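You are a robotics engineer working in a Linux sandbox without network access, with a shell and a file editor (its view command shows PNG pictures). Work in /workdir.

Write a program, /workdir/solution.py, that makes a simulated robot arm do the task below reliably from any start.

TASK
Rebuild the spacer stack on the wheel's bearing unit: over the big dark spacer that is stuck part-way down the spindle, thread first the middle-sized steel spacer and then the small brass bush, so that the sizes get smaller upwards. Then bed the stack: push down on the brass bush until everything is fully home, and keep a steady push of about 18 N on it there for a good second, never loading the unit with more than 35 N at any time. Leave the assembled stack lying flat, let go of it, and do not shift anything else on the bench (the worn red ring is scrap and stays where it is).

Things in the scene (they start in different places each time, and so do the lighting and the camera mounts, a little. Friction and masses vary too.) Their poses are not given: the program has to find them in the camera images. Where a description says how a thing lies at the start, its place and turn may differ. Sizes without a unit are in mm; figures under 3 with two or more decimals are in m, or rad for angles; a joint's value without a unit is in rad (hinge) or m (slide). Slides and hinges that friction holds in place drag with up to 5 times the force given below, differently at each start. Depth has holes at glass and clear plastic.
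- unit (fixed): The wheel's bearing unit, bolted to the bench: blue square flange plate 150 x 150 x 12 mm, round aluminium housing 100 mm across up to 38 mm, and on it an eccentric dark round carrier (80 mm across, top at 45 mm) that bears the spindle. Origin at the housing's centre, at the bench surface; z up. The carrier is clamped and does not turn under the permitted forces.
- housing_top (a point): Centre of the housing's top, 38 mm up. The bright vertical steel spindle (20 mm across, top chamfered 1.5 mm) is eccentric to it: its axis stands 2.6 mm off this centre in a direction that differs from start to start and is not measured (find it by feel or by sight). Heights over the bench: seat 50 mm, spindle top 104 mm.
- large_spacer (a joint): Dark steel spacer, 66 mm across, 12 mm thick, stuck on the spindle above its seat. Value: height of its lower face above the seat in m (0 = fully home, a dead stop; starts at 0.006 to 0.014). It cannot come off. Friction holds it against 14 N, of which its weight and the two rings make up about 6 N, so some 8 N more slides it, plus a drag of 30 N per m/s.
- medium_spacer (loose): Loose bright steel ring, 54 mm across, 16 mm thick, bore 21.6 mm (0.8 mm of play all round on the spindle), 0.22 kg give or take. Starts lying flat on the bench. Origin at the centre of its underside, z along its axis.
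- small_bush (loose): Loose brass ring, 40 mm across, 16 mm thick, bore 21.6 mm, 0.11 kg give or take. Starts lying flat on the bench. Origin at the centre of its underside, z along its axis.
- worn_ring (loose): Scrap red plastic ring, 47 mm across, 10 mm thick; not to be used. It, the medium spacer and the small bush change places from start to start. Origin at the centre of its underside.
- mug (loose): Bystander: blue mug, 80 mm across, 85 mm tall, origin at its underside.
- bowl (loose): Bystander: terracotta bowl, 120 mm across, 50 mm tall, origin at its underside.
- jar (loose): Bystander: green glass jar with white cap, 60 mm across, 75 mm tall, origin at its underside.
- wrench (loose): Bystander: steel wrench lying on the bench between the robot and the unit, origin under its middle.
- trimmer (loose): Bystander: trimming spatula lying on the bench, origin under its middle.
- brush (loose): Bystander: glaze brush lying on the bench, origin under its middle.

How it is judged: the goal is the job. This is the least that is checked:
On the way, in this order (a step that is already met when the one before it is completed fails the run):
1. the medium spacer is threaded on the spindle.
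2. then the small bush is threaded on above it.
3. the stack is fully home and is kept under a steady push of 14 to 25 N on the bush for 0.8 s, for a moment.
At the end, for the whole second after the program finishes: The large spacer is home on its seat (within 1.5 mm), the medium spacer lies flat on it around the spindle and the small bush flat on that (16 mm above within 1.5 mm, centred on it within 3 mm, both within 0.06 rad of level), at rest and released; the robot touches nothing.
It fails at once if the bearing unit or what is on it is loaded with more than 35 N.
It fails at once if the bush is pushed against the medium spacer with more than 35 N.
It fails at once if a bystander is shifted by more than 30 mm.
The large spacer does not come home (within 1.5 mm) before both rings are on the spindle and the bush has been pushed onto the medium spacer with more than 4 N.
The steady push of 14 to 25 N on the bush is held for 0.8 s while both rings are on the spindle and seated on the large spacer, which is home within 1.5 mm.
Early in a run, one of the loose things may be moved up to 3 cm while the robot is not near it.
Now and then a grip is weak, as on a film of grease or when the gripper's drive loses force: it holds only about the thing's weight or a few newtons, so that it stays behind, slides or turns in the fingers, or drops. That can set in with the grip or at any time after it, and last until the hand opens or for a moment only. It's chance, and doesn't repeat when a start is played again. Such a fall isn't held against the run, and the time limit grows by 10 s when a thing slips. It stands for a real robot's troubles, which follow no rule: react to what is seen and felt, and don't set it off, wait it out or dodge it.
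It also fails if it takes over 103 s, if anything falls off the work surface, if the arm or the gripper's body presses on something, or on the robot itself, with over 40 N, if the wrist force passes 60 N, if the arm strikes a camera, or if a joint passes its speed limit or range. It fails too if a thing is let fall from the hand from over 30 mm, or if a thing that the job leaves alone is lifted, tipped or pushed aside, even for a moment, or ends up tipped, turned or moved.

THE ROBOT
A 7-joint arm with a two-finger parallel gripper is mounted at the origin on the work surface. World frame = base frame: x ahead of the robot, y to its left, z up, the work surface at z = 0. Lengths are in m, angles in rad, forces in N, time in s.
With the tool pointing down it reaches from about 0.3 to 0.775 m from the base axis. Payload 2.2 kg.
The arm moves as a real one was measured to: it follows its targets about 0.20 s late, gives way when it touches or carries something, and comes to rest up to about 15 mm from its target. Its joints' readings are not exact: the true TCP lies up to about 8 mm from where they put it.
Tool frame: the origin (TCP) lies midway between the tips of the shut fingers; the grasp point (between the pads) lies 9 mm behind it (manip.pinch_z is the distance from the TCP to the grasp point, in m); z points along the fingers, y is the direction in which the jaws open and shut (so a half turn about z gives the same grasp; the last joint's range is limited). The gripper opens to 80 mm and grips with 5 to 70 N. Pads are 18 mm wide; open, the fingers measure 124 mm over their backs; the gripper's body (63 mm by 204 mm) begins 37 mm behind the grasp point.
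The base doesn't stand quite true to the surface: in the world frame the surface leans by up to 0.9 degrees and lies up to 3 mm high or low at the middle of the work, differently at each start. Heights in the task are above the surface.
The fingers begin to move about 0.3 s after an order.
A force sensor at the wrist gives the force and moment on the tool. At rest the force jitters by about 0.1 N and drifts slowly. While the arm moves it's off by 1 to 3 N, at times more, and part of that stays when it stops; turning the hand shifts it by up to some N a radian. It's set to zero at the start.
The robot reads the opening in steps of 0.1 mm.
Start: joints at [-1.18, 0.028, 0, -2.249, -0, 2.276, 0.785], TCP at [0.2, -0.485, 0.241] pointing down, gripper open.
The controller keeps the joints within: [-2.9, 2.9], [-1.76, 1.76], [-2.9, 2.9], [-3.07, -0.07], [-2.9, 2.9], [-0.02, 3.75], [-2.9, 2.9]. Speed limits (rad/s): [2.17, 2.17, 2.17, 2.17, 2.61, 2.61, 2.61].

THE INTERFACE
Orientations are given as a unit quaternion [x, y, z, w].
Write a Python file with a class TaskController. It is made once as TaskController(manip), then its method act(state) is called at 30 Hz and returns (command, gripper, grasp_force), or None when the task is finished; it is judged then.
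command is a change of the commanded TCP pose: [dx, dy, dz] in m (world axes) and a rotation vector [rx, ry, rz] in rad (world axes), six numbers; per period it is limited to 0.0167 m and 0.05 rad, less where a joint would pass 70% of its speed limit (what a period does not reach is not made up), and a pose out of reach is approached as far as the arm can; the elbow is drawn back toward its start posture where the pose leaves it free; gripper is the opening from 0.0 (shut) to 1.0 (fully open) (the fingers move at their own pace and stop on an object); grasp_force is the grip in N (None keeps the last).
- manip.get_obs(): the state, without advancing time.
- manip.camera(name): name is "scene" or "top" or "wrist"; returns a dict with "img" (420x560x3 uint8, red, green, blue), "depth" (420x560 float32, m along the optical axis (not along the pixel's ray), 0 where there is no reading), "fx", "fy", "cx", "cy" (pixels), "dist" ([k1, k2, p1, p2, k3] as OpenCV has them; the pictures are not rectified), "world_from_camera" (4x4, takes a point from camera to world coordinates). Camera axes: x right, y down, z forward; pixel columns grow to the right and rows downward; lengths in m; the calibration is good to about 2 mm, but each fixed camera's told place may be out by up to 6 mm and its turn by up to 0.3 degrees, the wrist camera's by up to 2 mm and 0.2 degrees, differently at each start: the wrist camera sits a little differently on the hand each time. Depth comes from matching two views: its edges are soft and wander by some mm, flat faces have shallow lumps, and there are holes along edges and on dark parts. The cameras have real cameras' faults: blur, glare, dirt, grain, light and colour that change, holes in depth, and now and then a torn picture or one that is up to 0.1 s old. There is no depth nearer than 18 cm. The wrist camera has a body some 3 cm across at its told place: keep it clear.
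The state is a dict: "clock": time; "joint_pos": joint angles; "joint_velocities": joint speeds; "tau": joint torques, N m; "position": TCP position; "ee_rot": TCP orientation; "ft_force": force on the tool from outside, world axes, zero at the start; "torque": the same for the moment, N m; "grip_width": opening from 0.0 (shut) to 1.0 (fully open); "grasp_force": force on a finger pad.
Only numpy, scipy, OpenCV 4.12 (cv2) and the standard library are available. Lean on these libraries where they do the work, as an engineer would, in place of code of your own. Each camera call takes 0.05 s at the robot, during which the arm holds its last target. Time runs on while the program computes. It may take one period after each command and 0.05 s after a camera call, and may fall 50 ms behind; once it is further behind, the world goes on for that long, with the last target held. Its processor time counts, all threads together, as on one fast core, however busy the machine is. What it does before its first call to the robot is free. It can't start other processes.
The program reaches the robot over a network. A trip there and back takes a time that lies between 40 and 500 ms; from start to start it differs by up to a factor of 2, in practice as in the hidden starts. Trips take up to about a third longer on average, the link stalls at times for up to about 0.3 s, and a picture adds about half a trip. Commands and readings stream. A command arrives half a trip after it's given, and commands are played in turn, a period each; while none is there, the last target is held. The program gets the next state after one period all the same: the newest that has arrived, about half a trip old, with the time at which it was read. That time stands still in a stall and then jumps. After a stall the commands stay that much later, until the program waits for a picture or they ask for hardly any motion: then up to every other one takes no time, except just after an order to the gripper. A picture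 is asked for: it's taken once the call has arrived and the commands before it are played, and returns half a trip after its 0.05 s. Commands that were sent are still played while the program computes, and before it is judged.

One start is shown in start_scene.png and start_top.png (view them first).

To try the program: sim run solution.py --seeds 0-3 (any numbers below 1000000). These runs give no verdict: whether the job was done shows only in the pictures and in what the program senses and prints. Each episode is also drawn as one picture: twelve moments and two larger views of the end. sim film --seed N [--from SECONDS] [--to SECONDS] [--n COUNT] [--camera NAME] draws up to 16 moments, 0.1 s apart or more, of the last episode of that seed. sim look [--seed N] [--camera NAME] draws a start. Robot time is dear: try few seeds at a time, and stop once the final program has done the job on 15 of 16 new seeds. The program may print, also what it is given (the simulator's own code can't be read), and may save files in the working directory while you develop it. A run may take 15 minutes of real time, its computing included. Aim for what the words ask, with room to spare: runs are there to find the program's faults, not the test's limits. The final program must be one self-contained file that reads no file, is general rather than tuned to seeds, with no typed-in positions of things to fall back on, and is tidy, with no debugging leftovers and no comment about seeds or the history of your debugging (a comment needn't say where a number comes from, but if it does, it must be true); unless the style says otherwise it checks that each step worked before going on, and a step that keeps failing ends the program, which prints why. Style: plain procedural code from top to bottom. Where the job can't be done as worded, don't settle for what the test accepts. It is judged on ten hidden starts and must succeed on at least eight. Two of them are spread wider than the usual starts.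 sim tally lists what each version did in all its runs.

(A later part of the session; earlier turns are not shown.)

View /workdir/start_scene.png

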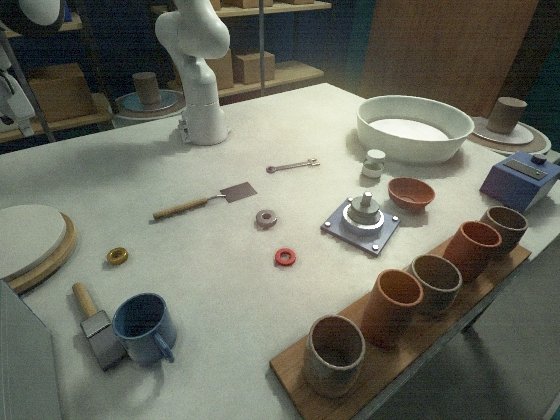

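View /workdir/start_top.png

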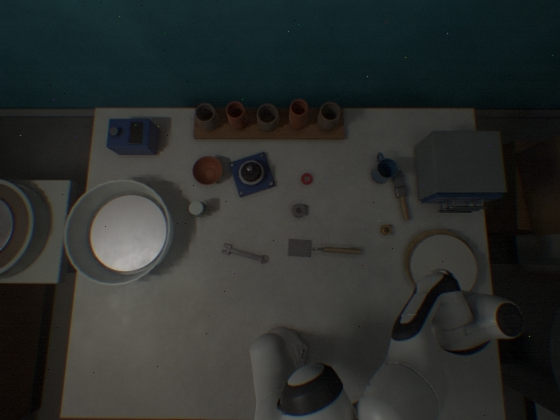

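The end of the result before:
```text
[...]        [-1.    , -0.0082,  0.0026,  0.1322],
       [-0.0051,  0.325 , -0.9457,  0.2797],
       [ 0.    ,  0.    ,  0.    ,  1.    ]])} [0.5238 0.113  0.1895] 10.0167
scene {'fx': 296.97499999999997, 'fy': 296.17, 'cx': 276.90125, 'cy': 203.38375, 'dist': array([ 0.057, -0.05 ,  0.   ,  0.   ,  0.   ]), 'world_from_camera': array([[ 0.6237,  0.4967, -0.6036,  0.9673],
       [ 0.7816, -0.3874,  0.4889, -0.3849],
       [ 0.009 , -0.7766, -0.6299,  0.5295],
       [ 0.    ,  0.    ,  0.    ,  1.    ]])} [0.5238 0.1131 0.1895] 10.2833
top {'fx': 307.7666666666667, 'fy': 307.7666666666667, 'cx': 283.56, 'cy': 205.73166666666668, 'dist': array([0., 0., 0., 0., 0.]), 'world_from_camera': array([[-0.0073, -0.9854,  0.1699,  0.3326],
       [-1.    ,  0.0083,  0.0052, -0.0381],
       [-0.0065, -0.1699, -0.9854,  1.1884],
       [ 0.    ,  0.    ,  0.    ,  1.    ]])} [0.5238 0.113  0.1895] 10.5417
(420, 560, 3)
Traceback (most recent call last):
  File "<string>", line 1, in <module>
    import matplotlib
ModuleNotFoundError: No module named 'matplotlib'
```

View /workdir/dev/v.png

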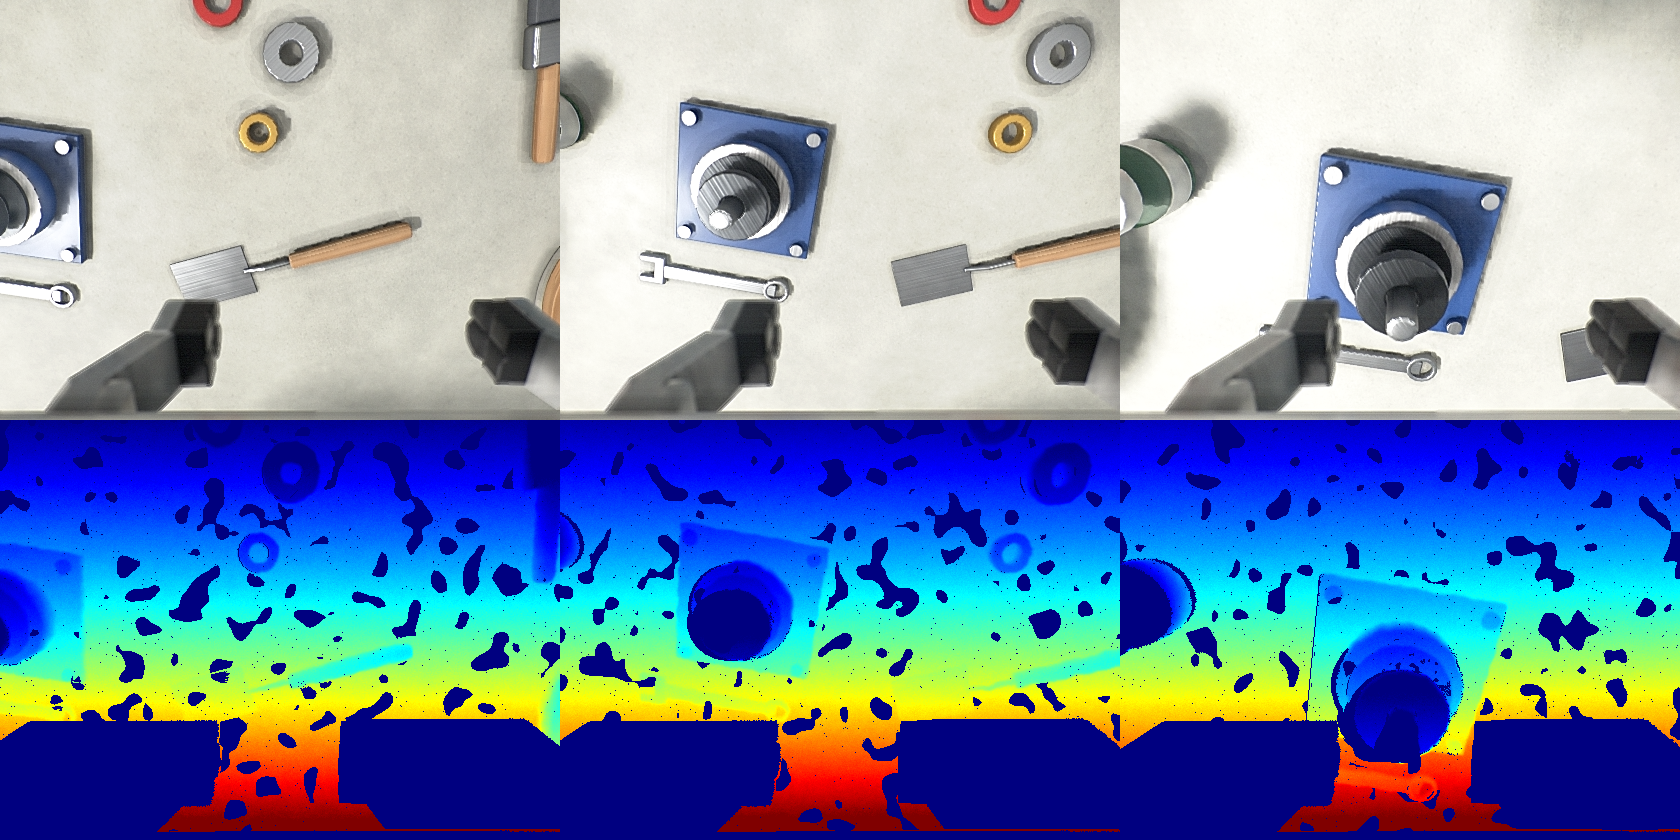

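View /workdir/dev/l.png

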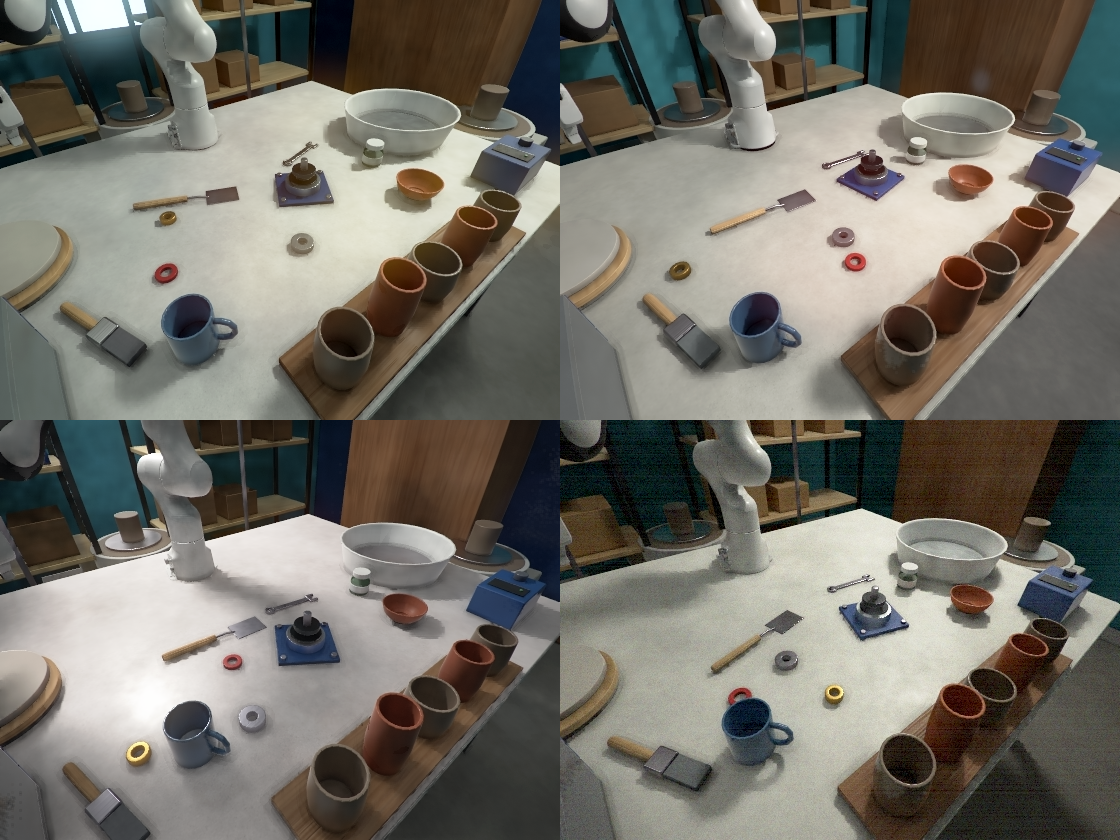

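```bash
cd /workdir; cat > dev/plot.py <<'E'
import cv2,numpy as np
COL=[(0,0,255),(0,160,0),(255,0,0),(0,160,200),(200,0,200),(200,200,0),(0,0,0)]
def plot(t,panels,fn,W=1600,H=220):
    out=[]
    for name,Y in panels:
        Y=np.asarray(Y,float).reshape(len(t),-1); im=np.full((H,W,3),255,'u1')
        lo,hi=np.nanmin(Y),np.nanmax(Y); hi+=1e-9
        X=lambda v:60+(v-t[0])/(t[-1]-t[0])*(W-70); Z=lambda v:H-15-(v-lo)/(hi-lo)*(H-30)
        st=10**np.floor(np.log10((hi-lo)/2)); st*= 2 if (hi-lo)/st>10 else 1
        for v in np.arange(np.ceil(lo/st)*st,hi,st):
            cv2.line(im,(60,int(Z(v))),(W,int(Z(v))),(220,)*3); cv2.putText(im,'%.4g'%round(v,6),(2,int(Z(v))+4),0,.4,(0,0,0))
        for v in np.arange(np.ceil(t[0]),t[-1],1 if t[-1]-t[0]<45 else 2):
            cv2.line(im,(int(X(v)),0),(int(X(v)),H),(220,)*3); cv2.putText(im,'%d'%v,(int(X(v)),H-2),0,.4,(0,0,0))
        for k in range(Y.shape[1]): cv2.polylines(im,[np.c_[X(np.asarray(t)),Z(Y[:,k])].astype('i4')],False,COL[k%7],1,cv2.LINE_AA)
        cv2.putText(im,name,(70,14),0,.5,(0,0,0)); out.append(im)
    cv2.imwrite(fn,np.vstack(out))
E
cat > dev/a.py <<'E'
import pickle,sys,cv2,numpy as np
from plot import plot
from scipy.spatial.transform import Rotation as R
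np.set_printoptions(precision=4,suppress=True,linewidth=150)
log,pics=pickle.load(open('dev/probe_98861.pkl','rb'))
g=lambda k:np.array([l[k] for l in log])
t=g('clock');print(np.diff(t)[:60])
plot(t,[(k,g(k)) for k in('position','joint_velocities','ft_force','torque')],'dev/p.png')
ims=[]
for n,c,o in pics:
    T=c['world_from_camera']
    if n=='wrist':
        Rt=R.from_quat(o['ee_rot']).as_matrix(); print(Rt.T@(T[:3,3]-o['position']),R.from_matrix(Rt.T@T[:3,:3]).as_rotvec())
    K=np.array([[c['fx'],0,c['cx']],[0,c['fy'],c['cy']],[0,0,1]])
    uv=np.mgrid[:420,:560][::-1].reshape(2,-1).T.astype('f4')
    r=np.c_[cv2.undistortPoints(uv[:,None],K,c['dist'])[:,0],np.ones(len(uv))]
    d=c['depth'].ravel();P=(r*d[:,None])@T[:3,:3].T+T[:3,3]
    m=(d>0)&(abs(P[:,2])<.02)&(P[:,0]>.2)&(P[:,0]<.75)&(abs(P[:,1])<.5)
    A=np.c_[P[:,0]-.5,P[:,1],np.ones(len(P))]
    for s in(.01,.005,.003):
        w=np.linalg.lstsq(A[m],P[m,2],rcond=None)[0];h=P[:,2]-A@w;m&=abs(h)<s
    print(n,w,h[m].std())
    im=cv2.applyColorMap(np.clip((h+.005)/.03*255,0,255).astype('u1').reshape(420,560),cv2.COLORMAP_JET);im[c['depth']==0]=0;ims.append(im)
cv2.imwrite('dev/v.png',np.vstack([np.hstack(ims[:3]),np.hstack(ims[3:6])]))
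E
python3 dev/a.py
```

View /workdir/dev/v.png

View /workdir/dev/p.png

```text
[0.75   0.0333 0.0334 0.0333 0.0333 0.0334 0.0333 0.0333 0.0334 0.0333 0.0333 0.0334 0.0333 0.0333 0.0334 0.0333 0.0333 0.0334 0.0333 0.0333 0.0334
 0.0333 0.0333 0.0334 0.0333 0.0333 0.0334 0.0333 0.0333 0.0334 0.0333 0.0333 0.0334 0.0333 0.0333 0.0334 0.0333 0.0333 0.0334 0.0333 0.0333 0.0334
 0.0333 0.0333 0.0334 0.0333 0.0333 0.0334 0.0333 0.0333 0.0334 0.0333 0.0333 0.0334 0.0333 0.0333 0.0334 0.0333 0.0333 0.0334]
scene [-0.0052  0.0124  0.0071] 0.0012307581597813695
top [-0.0016  0.0098  0.0072] 0.0016734525446753339
[ 0.0666 -0.0191 -0.0911] [-0.249  -0.2486  1.5572]
wrist [ 0.0016 -0.0117 -0.0029] 0.0007675381124046202
[ 0.0666 -0.0191 -0.091 ] [-0.2495 -0.2483  1.5574]
wrist [ 0.0124 -0.0038  0.0043] 0.0008996800756316184
[ 0.0667 -0.0191 -0.091 ] [-0.25   -0.2477  1.557 ]
wrist [0.0171 0.002  0.0064] 0.0009021946478786828
[ 0.0666 -0.0191 -0.0911] [-0.2485 -0.2493  1.5571]
wrist [0.0193 0.0082 0.0055] 0.0007336939121748375
scene [-0.0049  0.0124  0.0071] 0.0012292081548139705
top [-0.0005  0.0091  0.0071] 0.0016590252851289814
```

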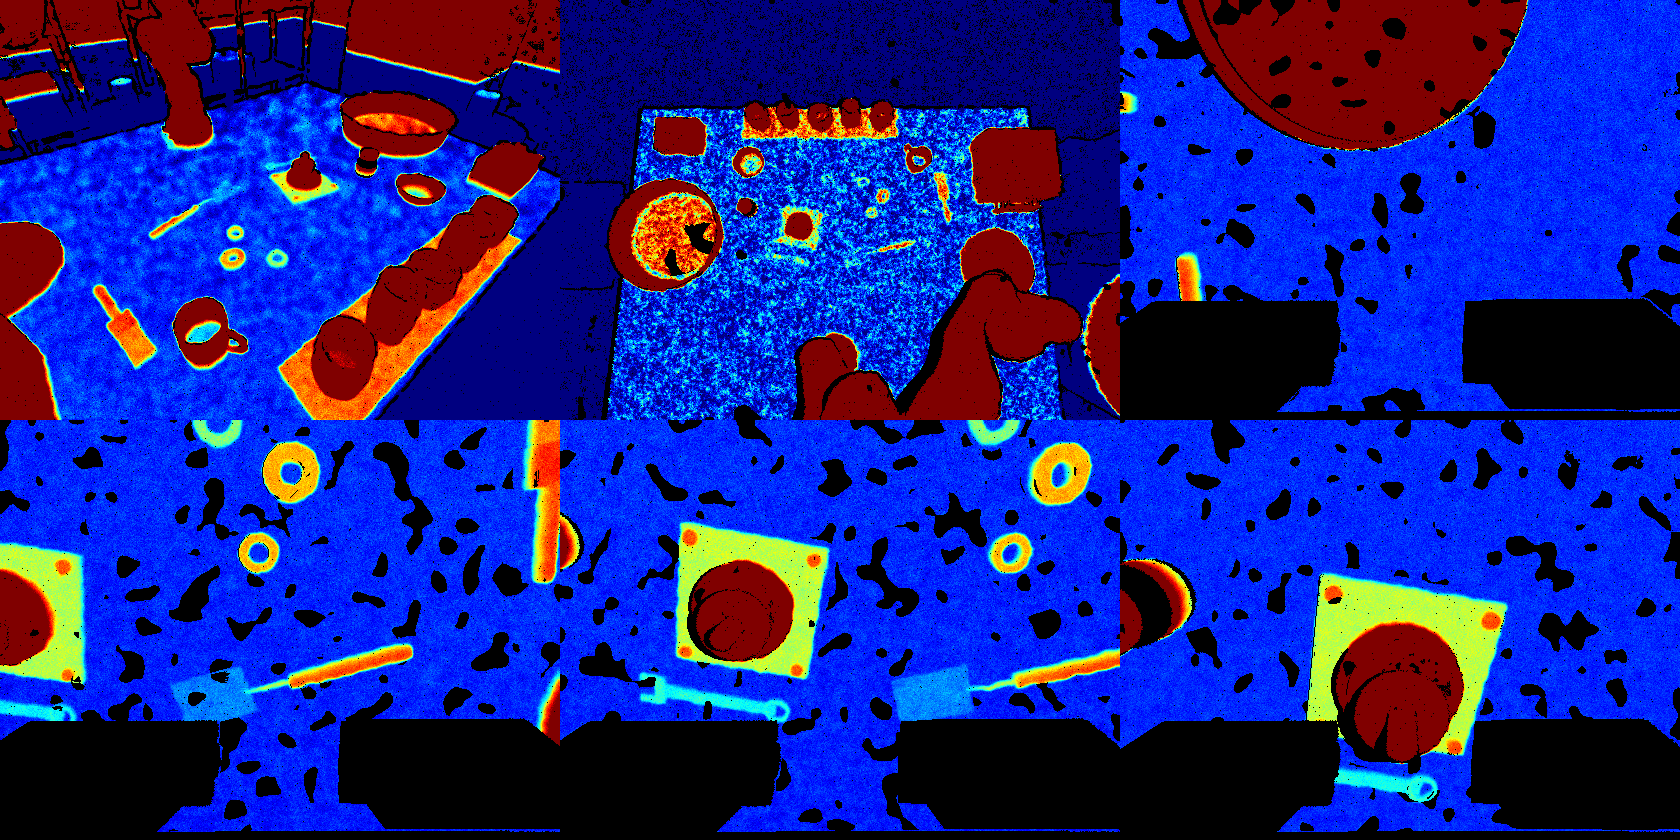

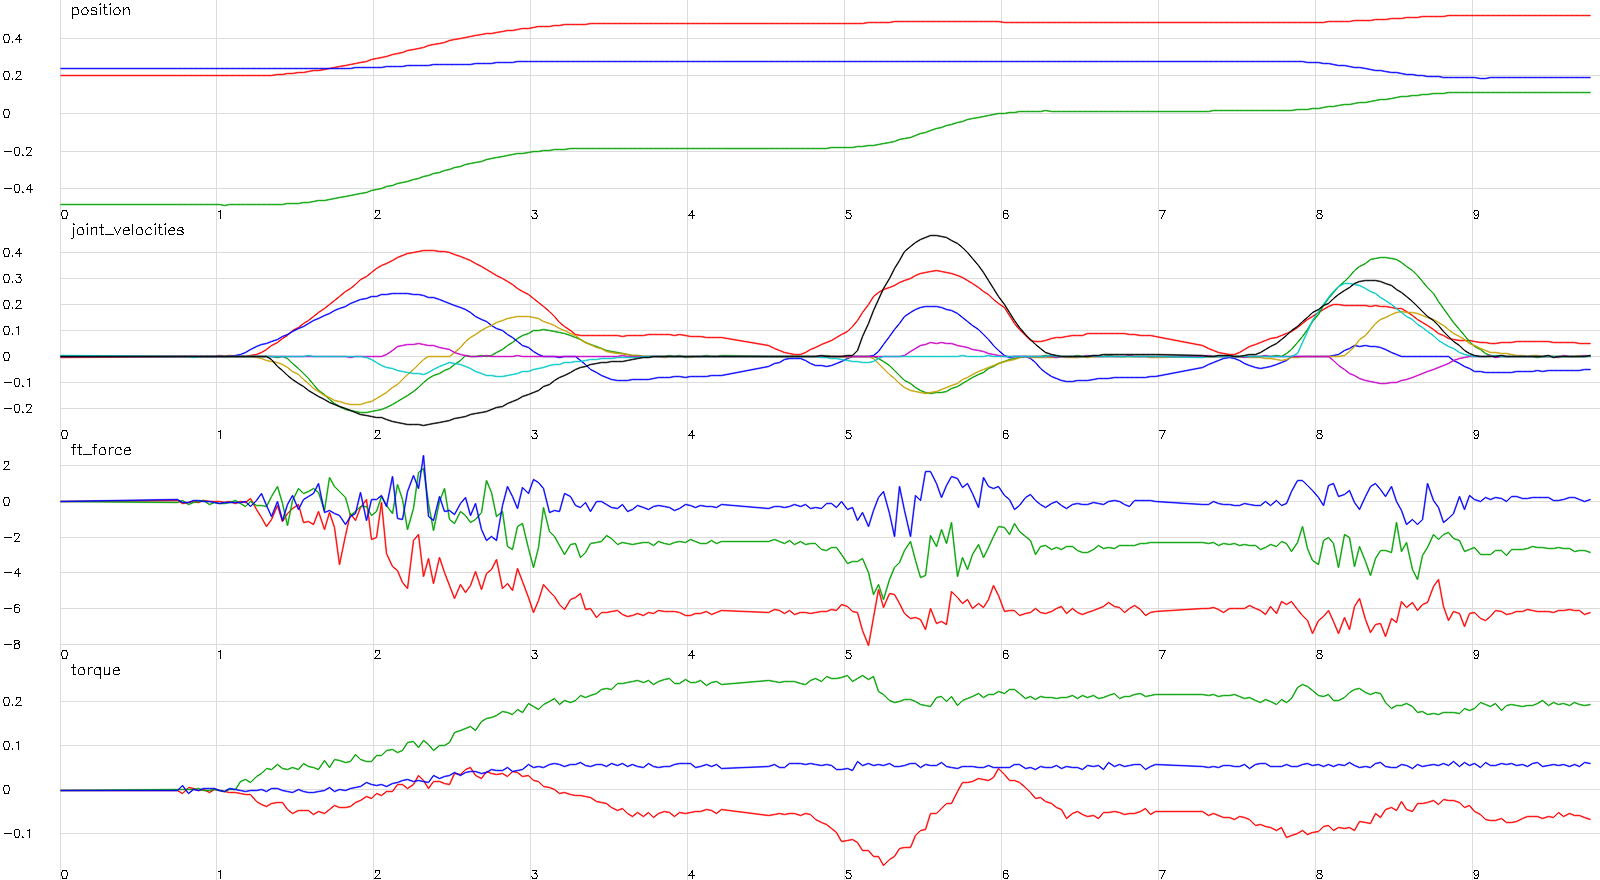

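```bash
cd /workdir; cat > dev/probe2.py <<'E'
import numpy as np, pickle, time
from scipy.spatial.transform import Rotation as R
DOWN=R.from_rotvec([np.pi,0,0])
class TaskController:
    def __init__(s, manip):
        s.m=manip; s.g=s.run(); s.log=[]; s.pics=[]; s.p=None; s.grip=1.
    def act(s, st):
        s.st=st
        if s.p is None: s.p=st['position'].copy(); s.r=R.from_quat(st['ee_rot'])
        s.log.append(dict(st,cp=s.p.copy(),cr=s.r.as_quat()))
        try: p,r=next(s.g)
        except StopIteration:
            pickle.dump((s.log,s.pics),open('/workdir/dev/probe2.pkl','wb')); return None
        c=np.r_[p-s.p,(r*s.r.inv()).as_rotvec()]; s.p=np.array(p); s.r=r
        return c,s.grip,15
    def mv(s,p,r,T,w=.5):
        p0,r0=s.p,s.r; dr=(r*r0.inv()).as_rotvec()
        for u in np.linspace(0,1,int(T*30)+1)[1:]:
            u=u*u*(3-2*u); yield p0+u*(np.array(p)-p0),R.from_rotvec(dr*u)*r0
        for k in range(int(w*30)): yield s.p,s.r
    def servo(s,p,T,g,amp=0):
        cp,cr=s.p,s.r
        for k in range(int(T*30)):
            cp=cp+g/30*(p-s.st['position']); cr=R.from_rotvec(g/30*(DOWN*R.from_quat(s.st['ee_rot']).inv()).as_rotvec())*cr
            yield cp,cr
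    def run(s):
        P=np.array([.5,.0,.15]); s.grip=0
        yield from s.mv(P,DOWN,2,4)
        for ax in np.eye(3):
            for d in (.012,-.012,0): yield from s.mv(P+d*ax,DOWN,1.2,.2)
        yield from s.servo(P,4,1.5)
        yield from s.servo(P+[.002,.002,0],4,1.5)
        yield from s.mv(P,DOWN,.5,.5)
        for per,amp in((4,1),(6,1),(8,1)):
            yield from s.mv(P+[-.03,-.03,.03],DOWN,.7,.2)
            yield from s.mv(P,DOWN,.7,.8)
            for k in range(48):
                a=amp*min(1,(48-k)/30)*np.sin(2*np.pi*k/per); b=amp*min(1,(48-k)/30)*np.cos(2*np.pi*k/per)*min(1,k/3)
                yield P+[.005*a,.005*b,.005*a], R.from_rotvec([.03*b,-.03*a,0])*DOWN
            yield from s.mv(P,DOWN,.1,.6)
        P=np.array([.42,-.0,.03])+[-.08,0,0]
        yield from s.mv(P,DOWN,1.5,1)
        f0=s.st['ft_force'][2]
        while s.st['ft_force'][2]-f0<20 and s.p[2]>-.06: yield s.p-[0,0,.01/30],s.r
        for k in range(45): yield s.p,s.r
        for k in range(100): yield s.p+[0,0,.01/30],s.r
E
sim run dev/probe2.py --seeds 0; cat > dev/a2.py <<'E'
import pickle,sys,cv2,numpy as np
from plot import plot
from scipy.spatial.transform import Rotation as R
log,pics=pickle.load(open('dev/probe2.pkl','rb'))
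g=lambda k:np.array([l[k] for l in log])
t=g('clock');D=R.from_rotvec([np.pi,0,0]).inv()
def pl(a,b,P,fn):
    m=(t>a)&(t<b)
    plot(t[m],[('xyz'[k],1e3*(np.c_[g('position')[m,k],g('cp')[m,k]]-P[k]).clip(-C,C)) for k in range(3)]+[('rot',(R.from_quat(g('ee_rot'))*D).as_rotvec()[m]),('crot',(R.from_quat(g('cr'))*D).as_rotvec()[m]),('f',g('ft_force')[m]),('tq',g('torque')[m])],fn,H=180)
C=.015;pl(2,43,[.5,0,.15],'dev/p.png');C=.04;pl(43,100,[.34,0,0],'dev/p2.png')
E
python3 dev/a2.py
```

View /workdir/dev/p.png

View /workdir/dev/p2.png

```text
seed 0: ran (55.12 s)
  peaks (forces smoothed over 0.04 s; joint_speed as a share of its limit): {'wrist_N': 23.95, 'joint_speed': 0.28}
seed 0 drawn, picture: /workdir/pics/film_3_0.png
1 run
```

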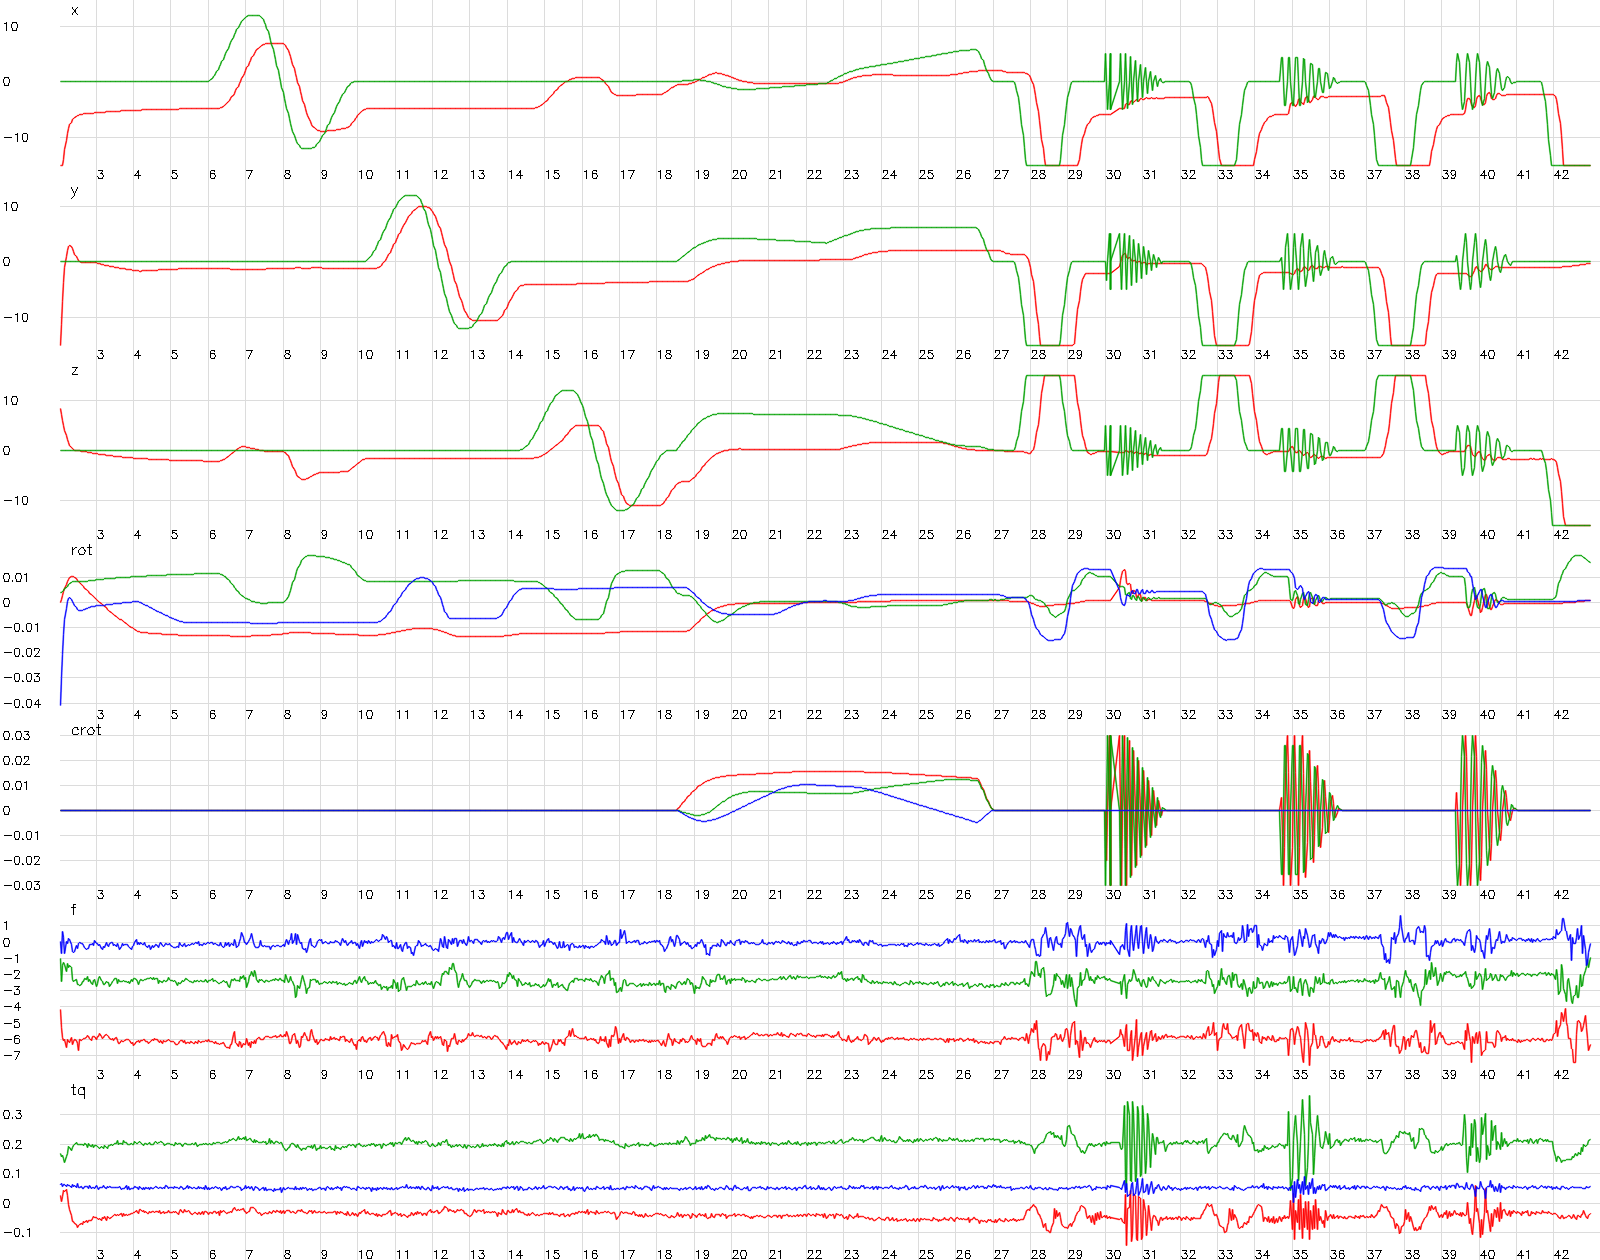

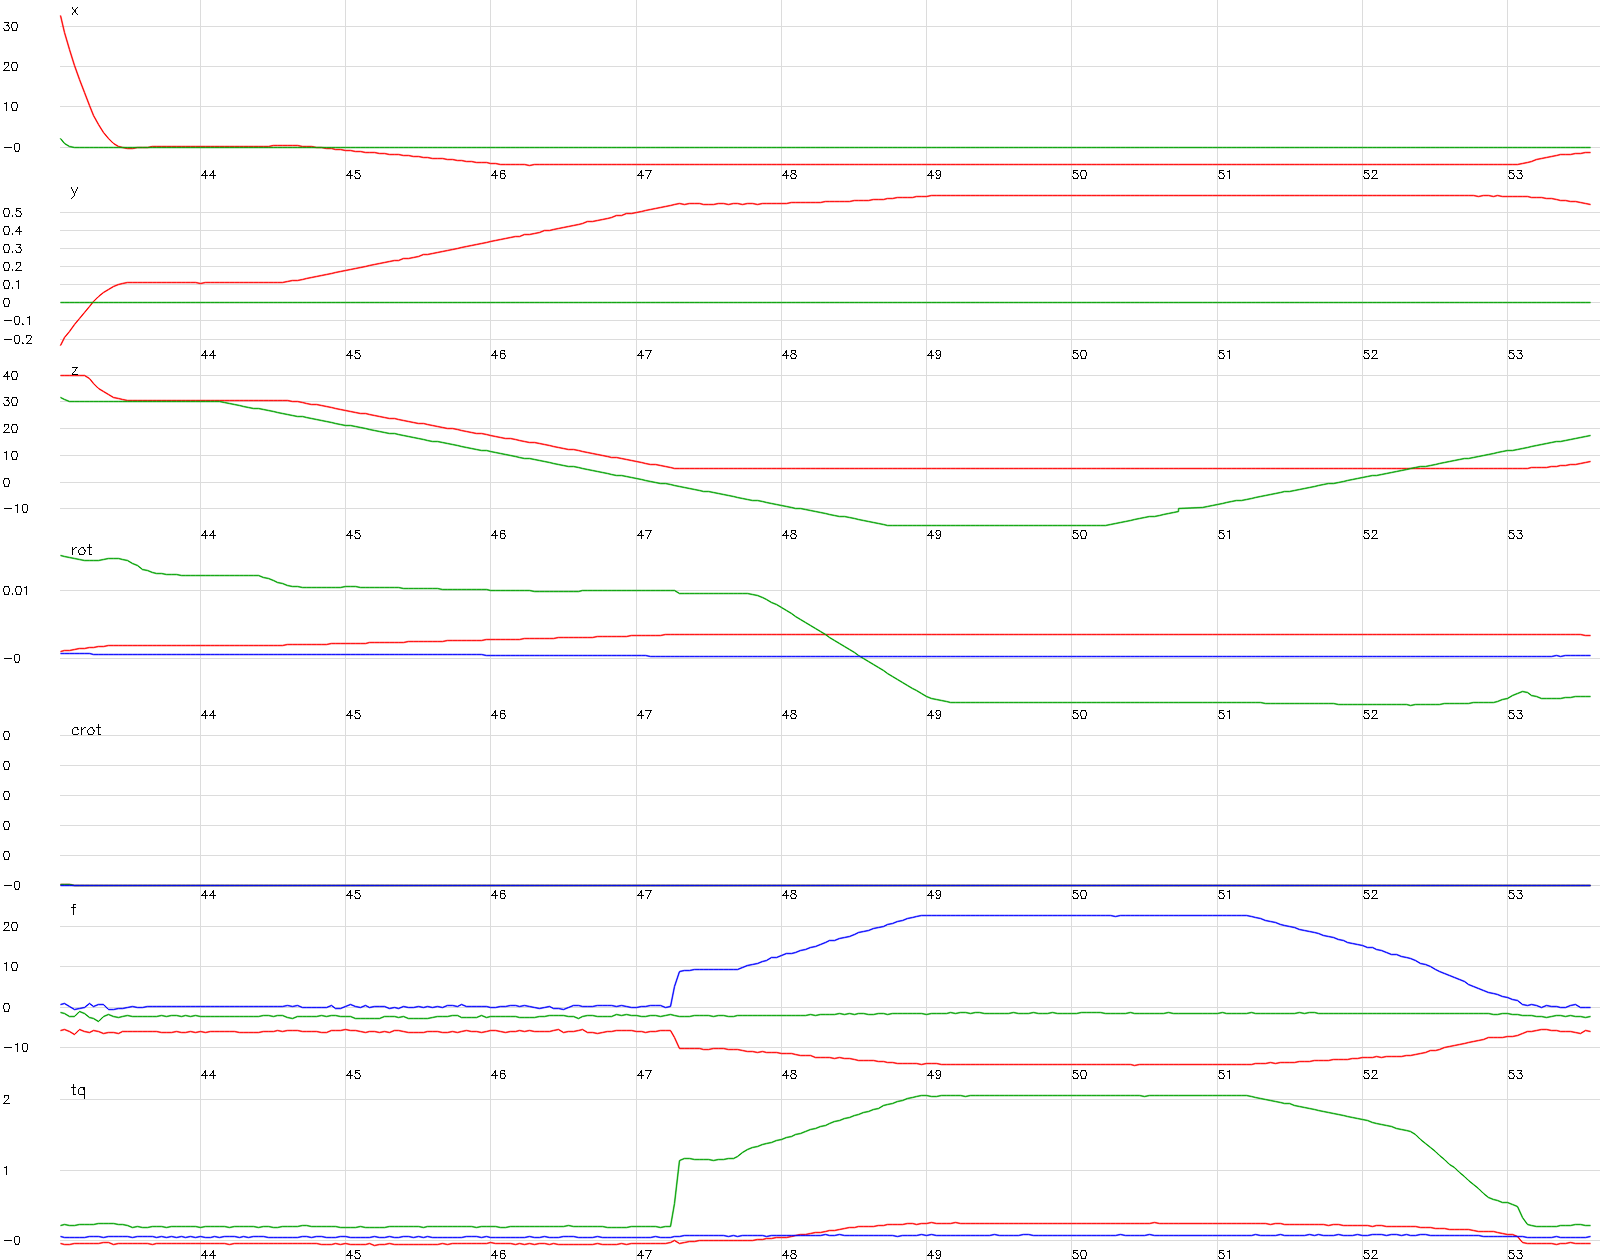

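```bash
cd /workdir; cat > dev/kin.py <<'E'
import numpy as np
DH=[(0,.333,0),(0,0,-np.pi/2),(0,.316,np.pi/2),(.0825,0,np.pi/2),(-.0825,.384,-np.pi/2),(0,0,np.pi/2),(.088,0,np.pi/2)]
def fk(q,L=.107+.1034+.0088):
    T=np.eye(4);Z=[];O=[]
    for (a,d,al),t in zip(DH,q):
        ca,sa,c,s=np.cos(al),np.sin(al),np.cos(t),np.sin(t)
        T=T@np.array([[c,-s,0,a],[s*ca,c*ca,-sa,-d*sa],[s*sa,c*sa,ca,d*ca],[0,0,0,1]]);Z.append(T[:3,2]);O.append(T[:3,3])
    p=T[:3,3]+L*T[:3,2];Z=np.array(Z)
    c=np.sqrt(.5)
    return p,T[:3,:3]@np.array([[c,c,0],[-c,c,0],[0,0,1]]),np.vstack([np.cross(Z,p-np.array(O)).T,Z.T])
E
cat > dev/a3.py <<'E'
import pickle,sys,cv2,numpy as np
from plot import plot
from kin import fk
from scipy.spatial.transform import Rotation as R
np.set_printoptions(precision=4,suppress=True,linewidth=150)
log,pics=pickle.load(open('dev/probe2.pkl','rb'))
g=lambda k:np.array([l[k] for l in log])
t=g('clock');q=g('joint_pos');v=g('joint_velocities')
for i in(0,300,900): print(fk(q[i])[0]-log[i]['position'],R.from_matrix(fk(q[i])[1].T@R.from_quat(log[i]['ee_rot']).as_matrix()).as_rotvec(),q[i])
E=[];lag=4
for i,l in enumerate(log):
    c=log[max(0,i-lag)];J=fk(q[i])[2]
    e=np.r_[c['cp']-l['position'],(R.from_quat(c['cr'])*R.from_quat(l['ee_rot']).inv()).as_rotvec()]
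    E.append(np.linalg.pinv(J)@e)
E=np.array(E);m=(t>2.5)&(t<30)
plot(t[m],[('j%d err, .2*vel'%(j+1),np.c_[E[m,j],.2*v[m,j]].clip(-.03,.03)) for j in range(7)],'dev/p.png',H=180)
E
python3 dev/a3.py
```

View /workdir/dev/p.png

```text
[-0. -0.  0.] [0. 0. 0.] [-1.1801  0.0293  0.0001 -2.2486 -0.      2.2762  0.7854]
[ 0. -0.  0.] [ 0. -0.  0.] [-0.0418  0.1266  0.0412 -2.4099 -0.0313  2.5241  0.8181]
[ 0. -0.  0.] [0. 0. 0.] [-0.0103  0.1214  0.006  -2.4081 -0.0004  2.5194  0.7682]
```

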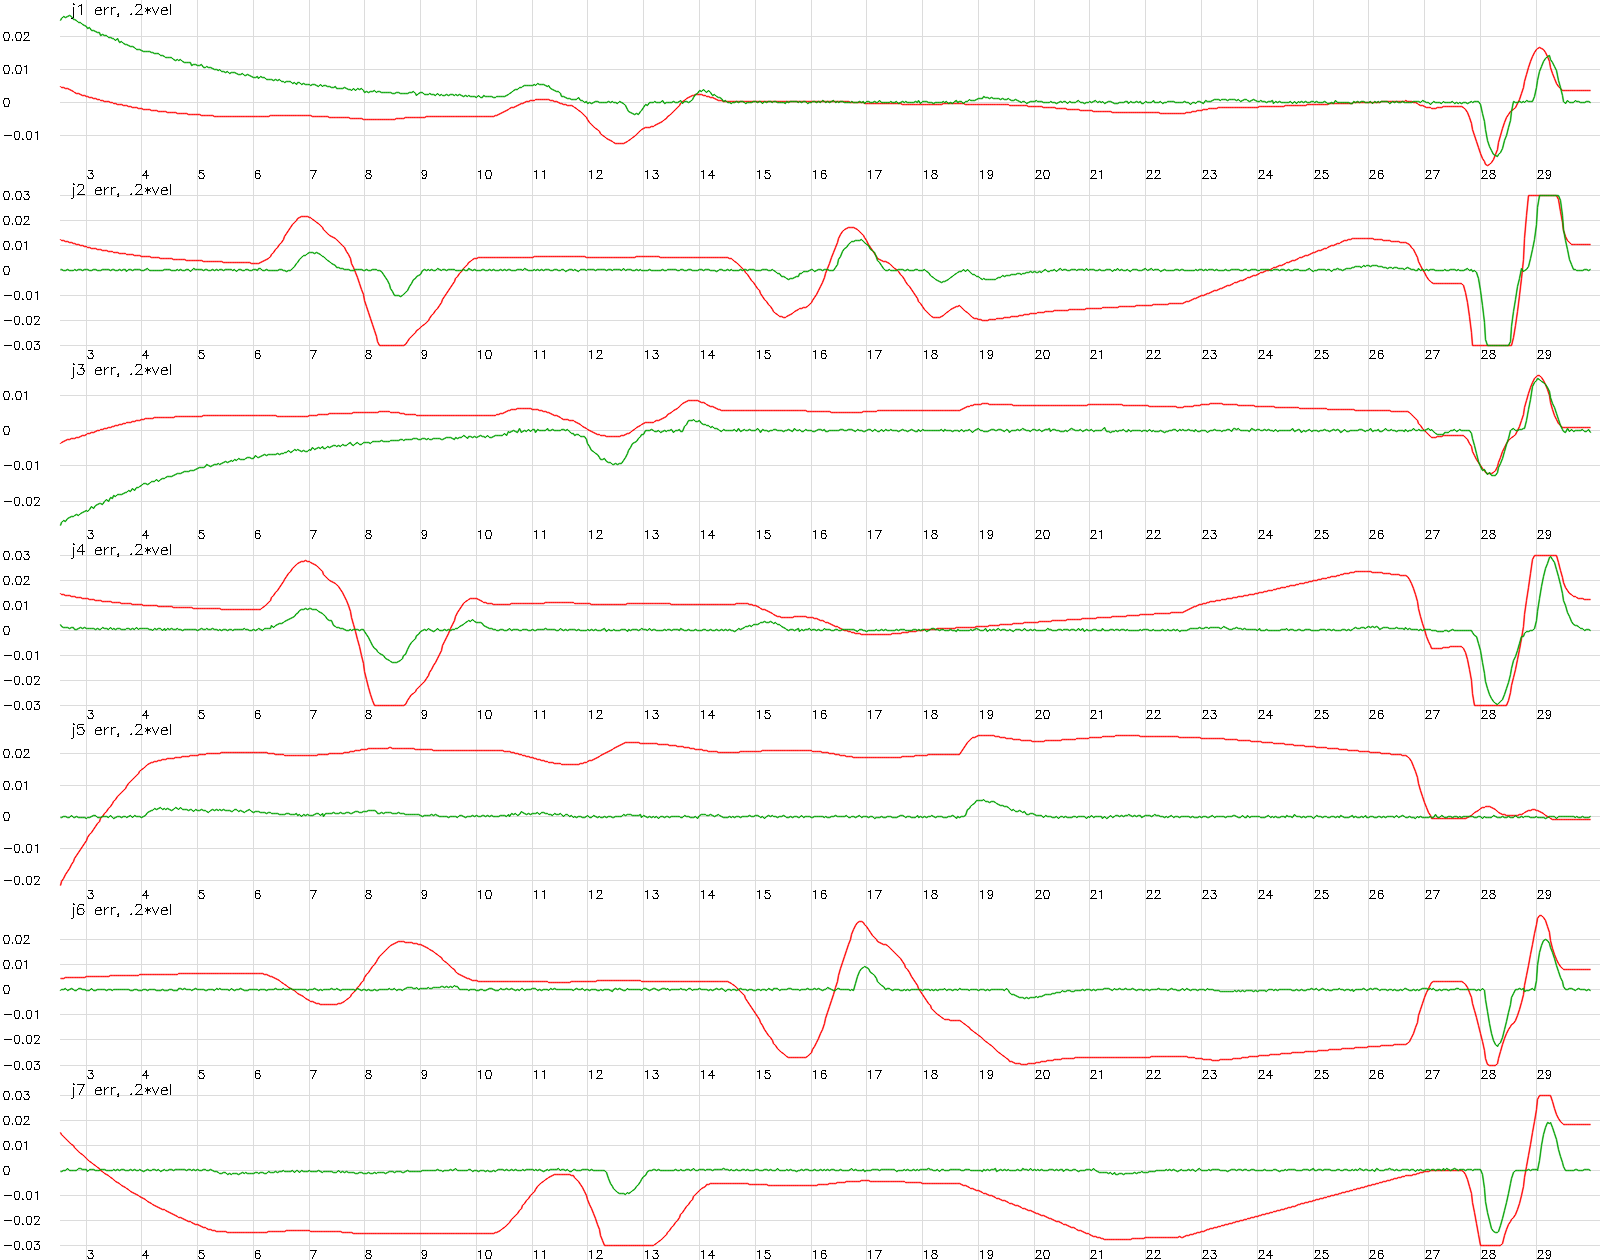

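```bash
cd /workdir; which gcc cc; cat > dev/a4.py <<'E'
import pickle,sys,cv2,numpy as np
from plot import plot
from kin import fk
from scipy.spatial.transform import Rotation as R
np.set_printoptions(precision=3,suppress=True,linewidth=150)
log,pics=pickle.load(open('dev/probe2.pkl','rb'))
g=lambda k:np.array([l[k] for l in log])
t=g('clock');q=g('joint_pos');v=g('joint_velocities');tau=g('tau')
q0=np.array([-1.18,0.028,0,-2.249,0,2.276,.785]);qt=q[0].copy();QT=[]
for l in log:
    for it in range(3):
        p,r,J=fk(qt);e=np.r_[l['cp']-p,R.from_matrix(R.from_quat(l['cr']).as_matrix()@r.T).as_rotvec()]
        Ji=np.linalg.pinv(J);qt=qt+Ji@e+(it==0)*.012*(np.eye(7)-Ji@J)@(q0-qt)
    QT.append(qt)
QT=np.array(QT);lag=4;QT=np.vstack([QT[[0]*lag],QT[:-lag]]);E=QT-q
Kq=np.array([40,30,50,25,35,25,10.]);Kd=np.array([4,6,5,5,3,2,1.])
out=[]
for kx in(400,750):
    T=[]
    for i in range(len(t)):
        J=fk(q[i],.107)[2];T.append(Kq*E[i]-Kd*v[i]+J.T@(np.array([kx]*3+[15]*3)*(J@E[i])-np.array([37]*3+[2]*3)*(J@v[i])))
    out.append(np.array(T))
m=(t>2.5)&(t<30)
plot(t[m],[('j%d'%(j+1),np.c_[out[0][m,j],out[1][m,j],20*v[m,j].clip(-.03,.03),(tau[m,j]-np.median(tau[m,j]))].clip(-3,3)) for j in range(7)],'dev/p.png',H=180)
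for a in (47.1,47.5,48.2,49.5,52):
    i=np.searchsorted(t,a);print(a,out[0][i],out[1][i],fk(q[i])[2][:3].T@(log[i]['ft_force']-[-6,-2.3,0]))
E
python3 dev/a4.py
```

View /workdir/dev/p.png

```text
47.1 [ -3.985   0.112  -0.793   3.198 -18.14    0.682   3.929] [ -3.765  -0.25   -0.541   5.034 -18.196   1.001   3.929] [ 0.078 -0.12   0.098  0.018 -0.021  0.018  0.   ]
47.5 [ -2.937   1.053  -1.902   3.011 -17.103   0.884   3.739] [ -2.788   0.99   -1.731   4.613 -17.141   1.111   3.739] [ 0.047 -1.658  0.066 -1.169 -0.015 -0.179  0.   ]
48.2 [ -1.427   2.91   -3.255   2.576 -14.979   0.91    3.31 ] [ -1.358   3.686  -3.178   3.669 -14.996   0.902   3.31 ] [ 0.123 -2.995  0.167 -1.267 -0.037 -0.045  0.   ]
49.5 [ -0.202   4.748  -3.431   1.888 -10.825   0.631   2.439] [ -0.146   6.368  -3.373   2.408 -10.838   0.367   2.439] [ 0.249 -4.937  0.333 -1.263 -0.077  0.244 -0.   ]
52 [-0.771  0.886 -1.277  1.475 -6.683 -0.18   1.456] [-0.726  0.939 -1.225  2.315 -6.695 -0.085  1.456] [ 0.265 -2.99   0.344 -1.499 -0.079 -0.068 -0.   ]
which: no gcc in (/usr/local/sbin:/usr/local/bin:/usr/sbin:/usr/bin:/sbin:/bin)
which: no cc in (/usr/local/sbin:/usr/local/bin:/usr/sbin:/usr/bin:/sbin:/bin)
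```

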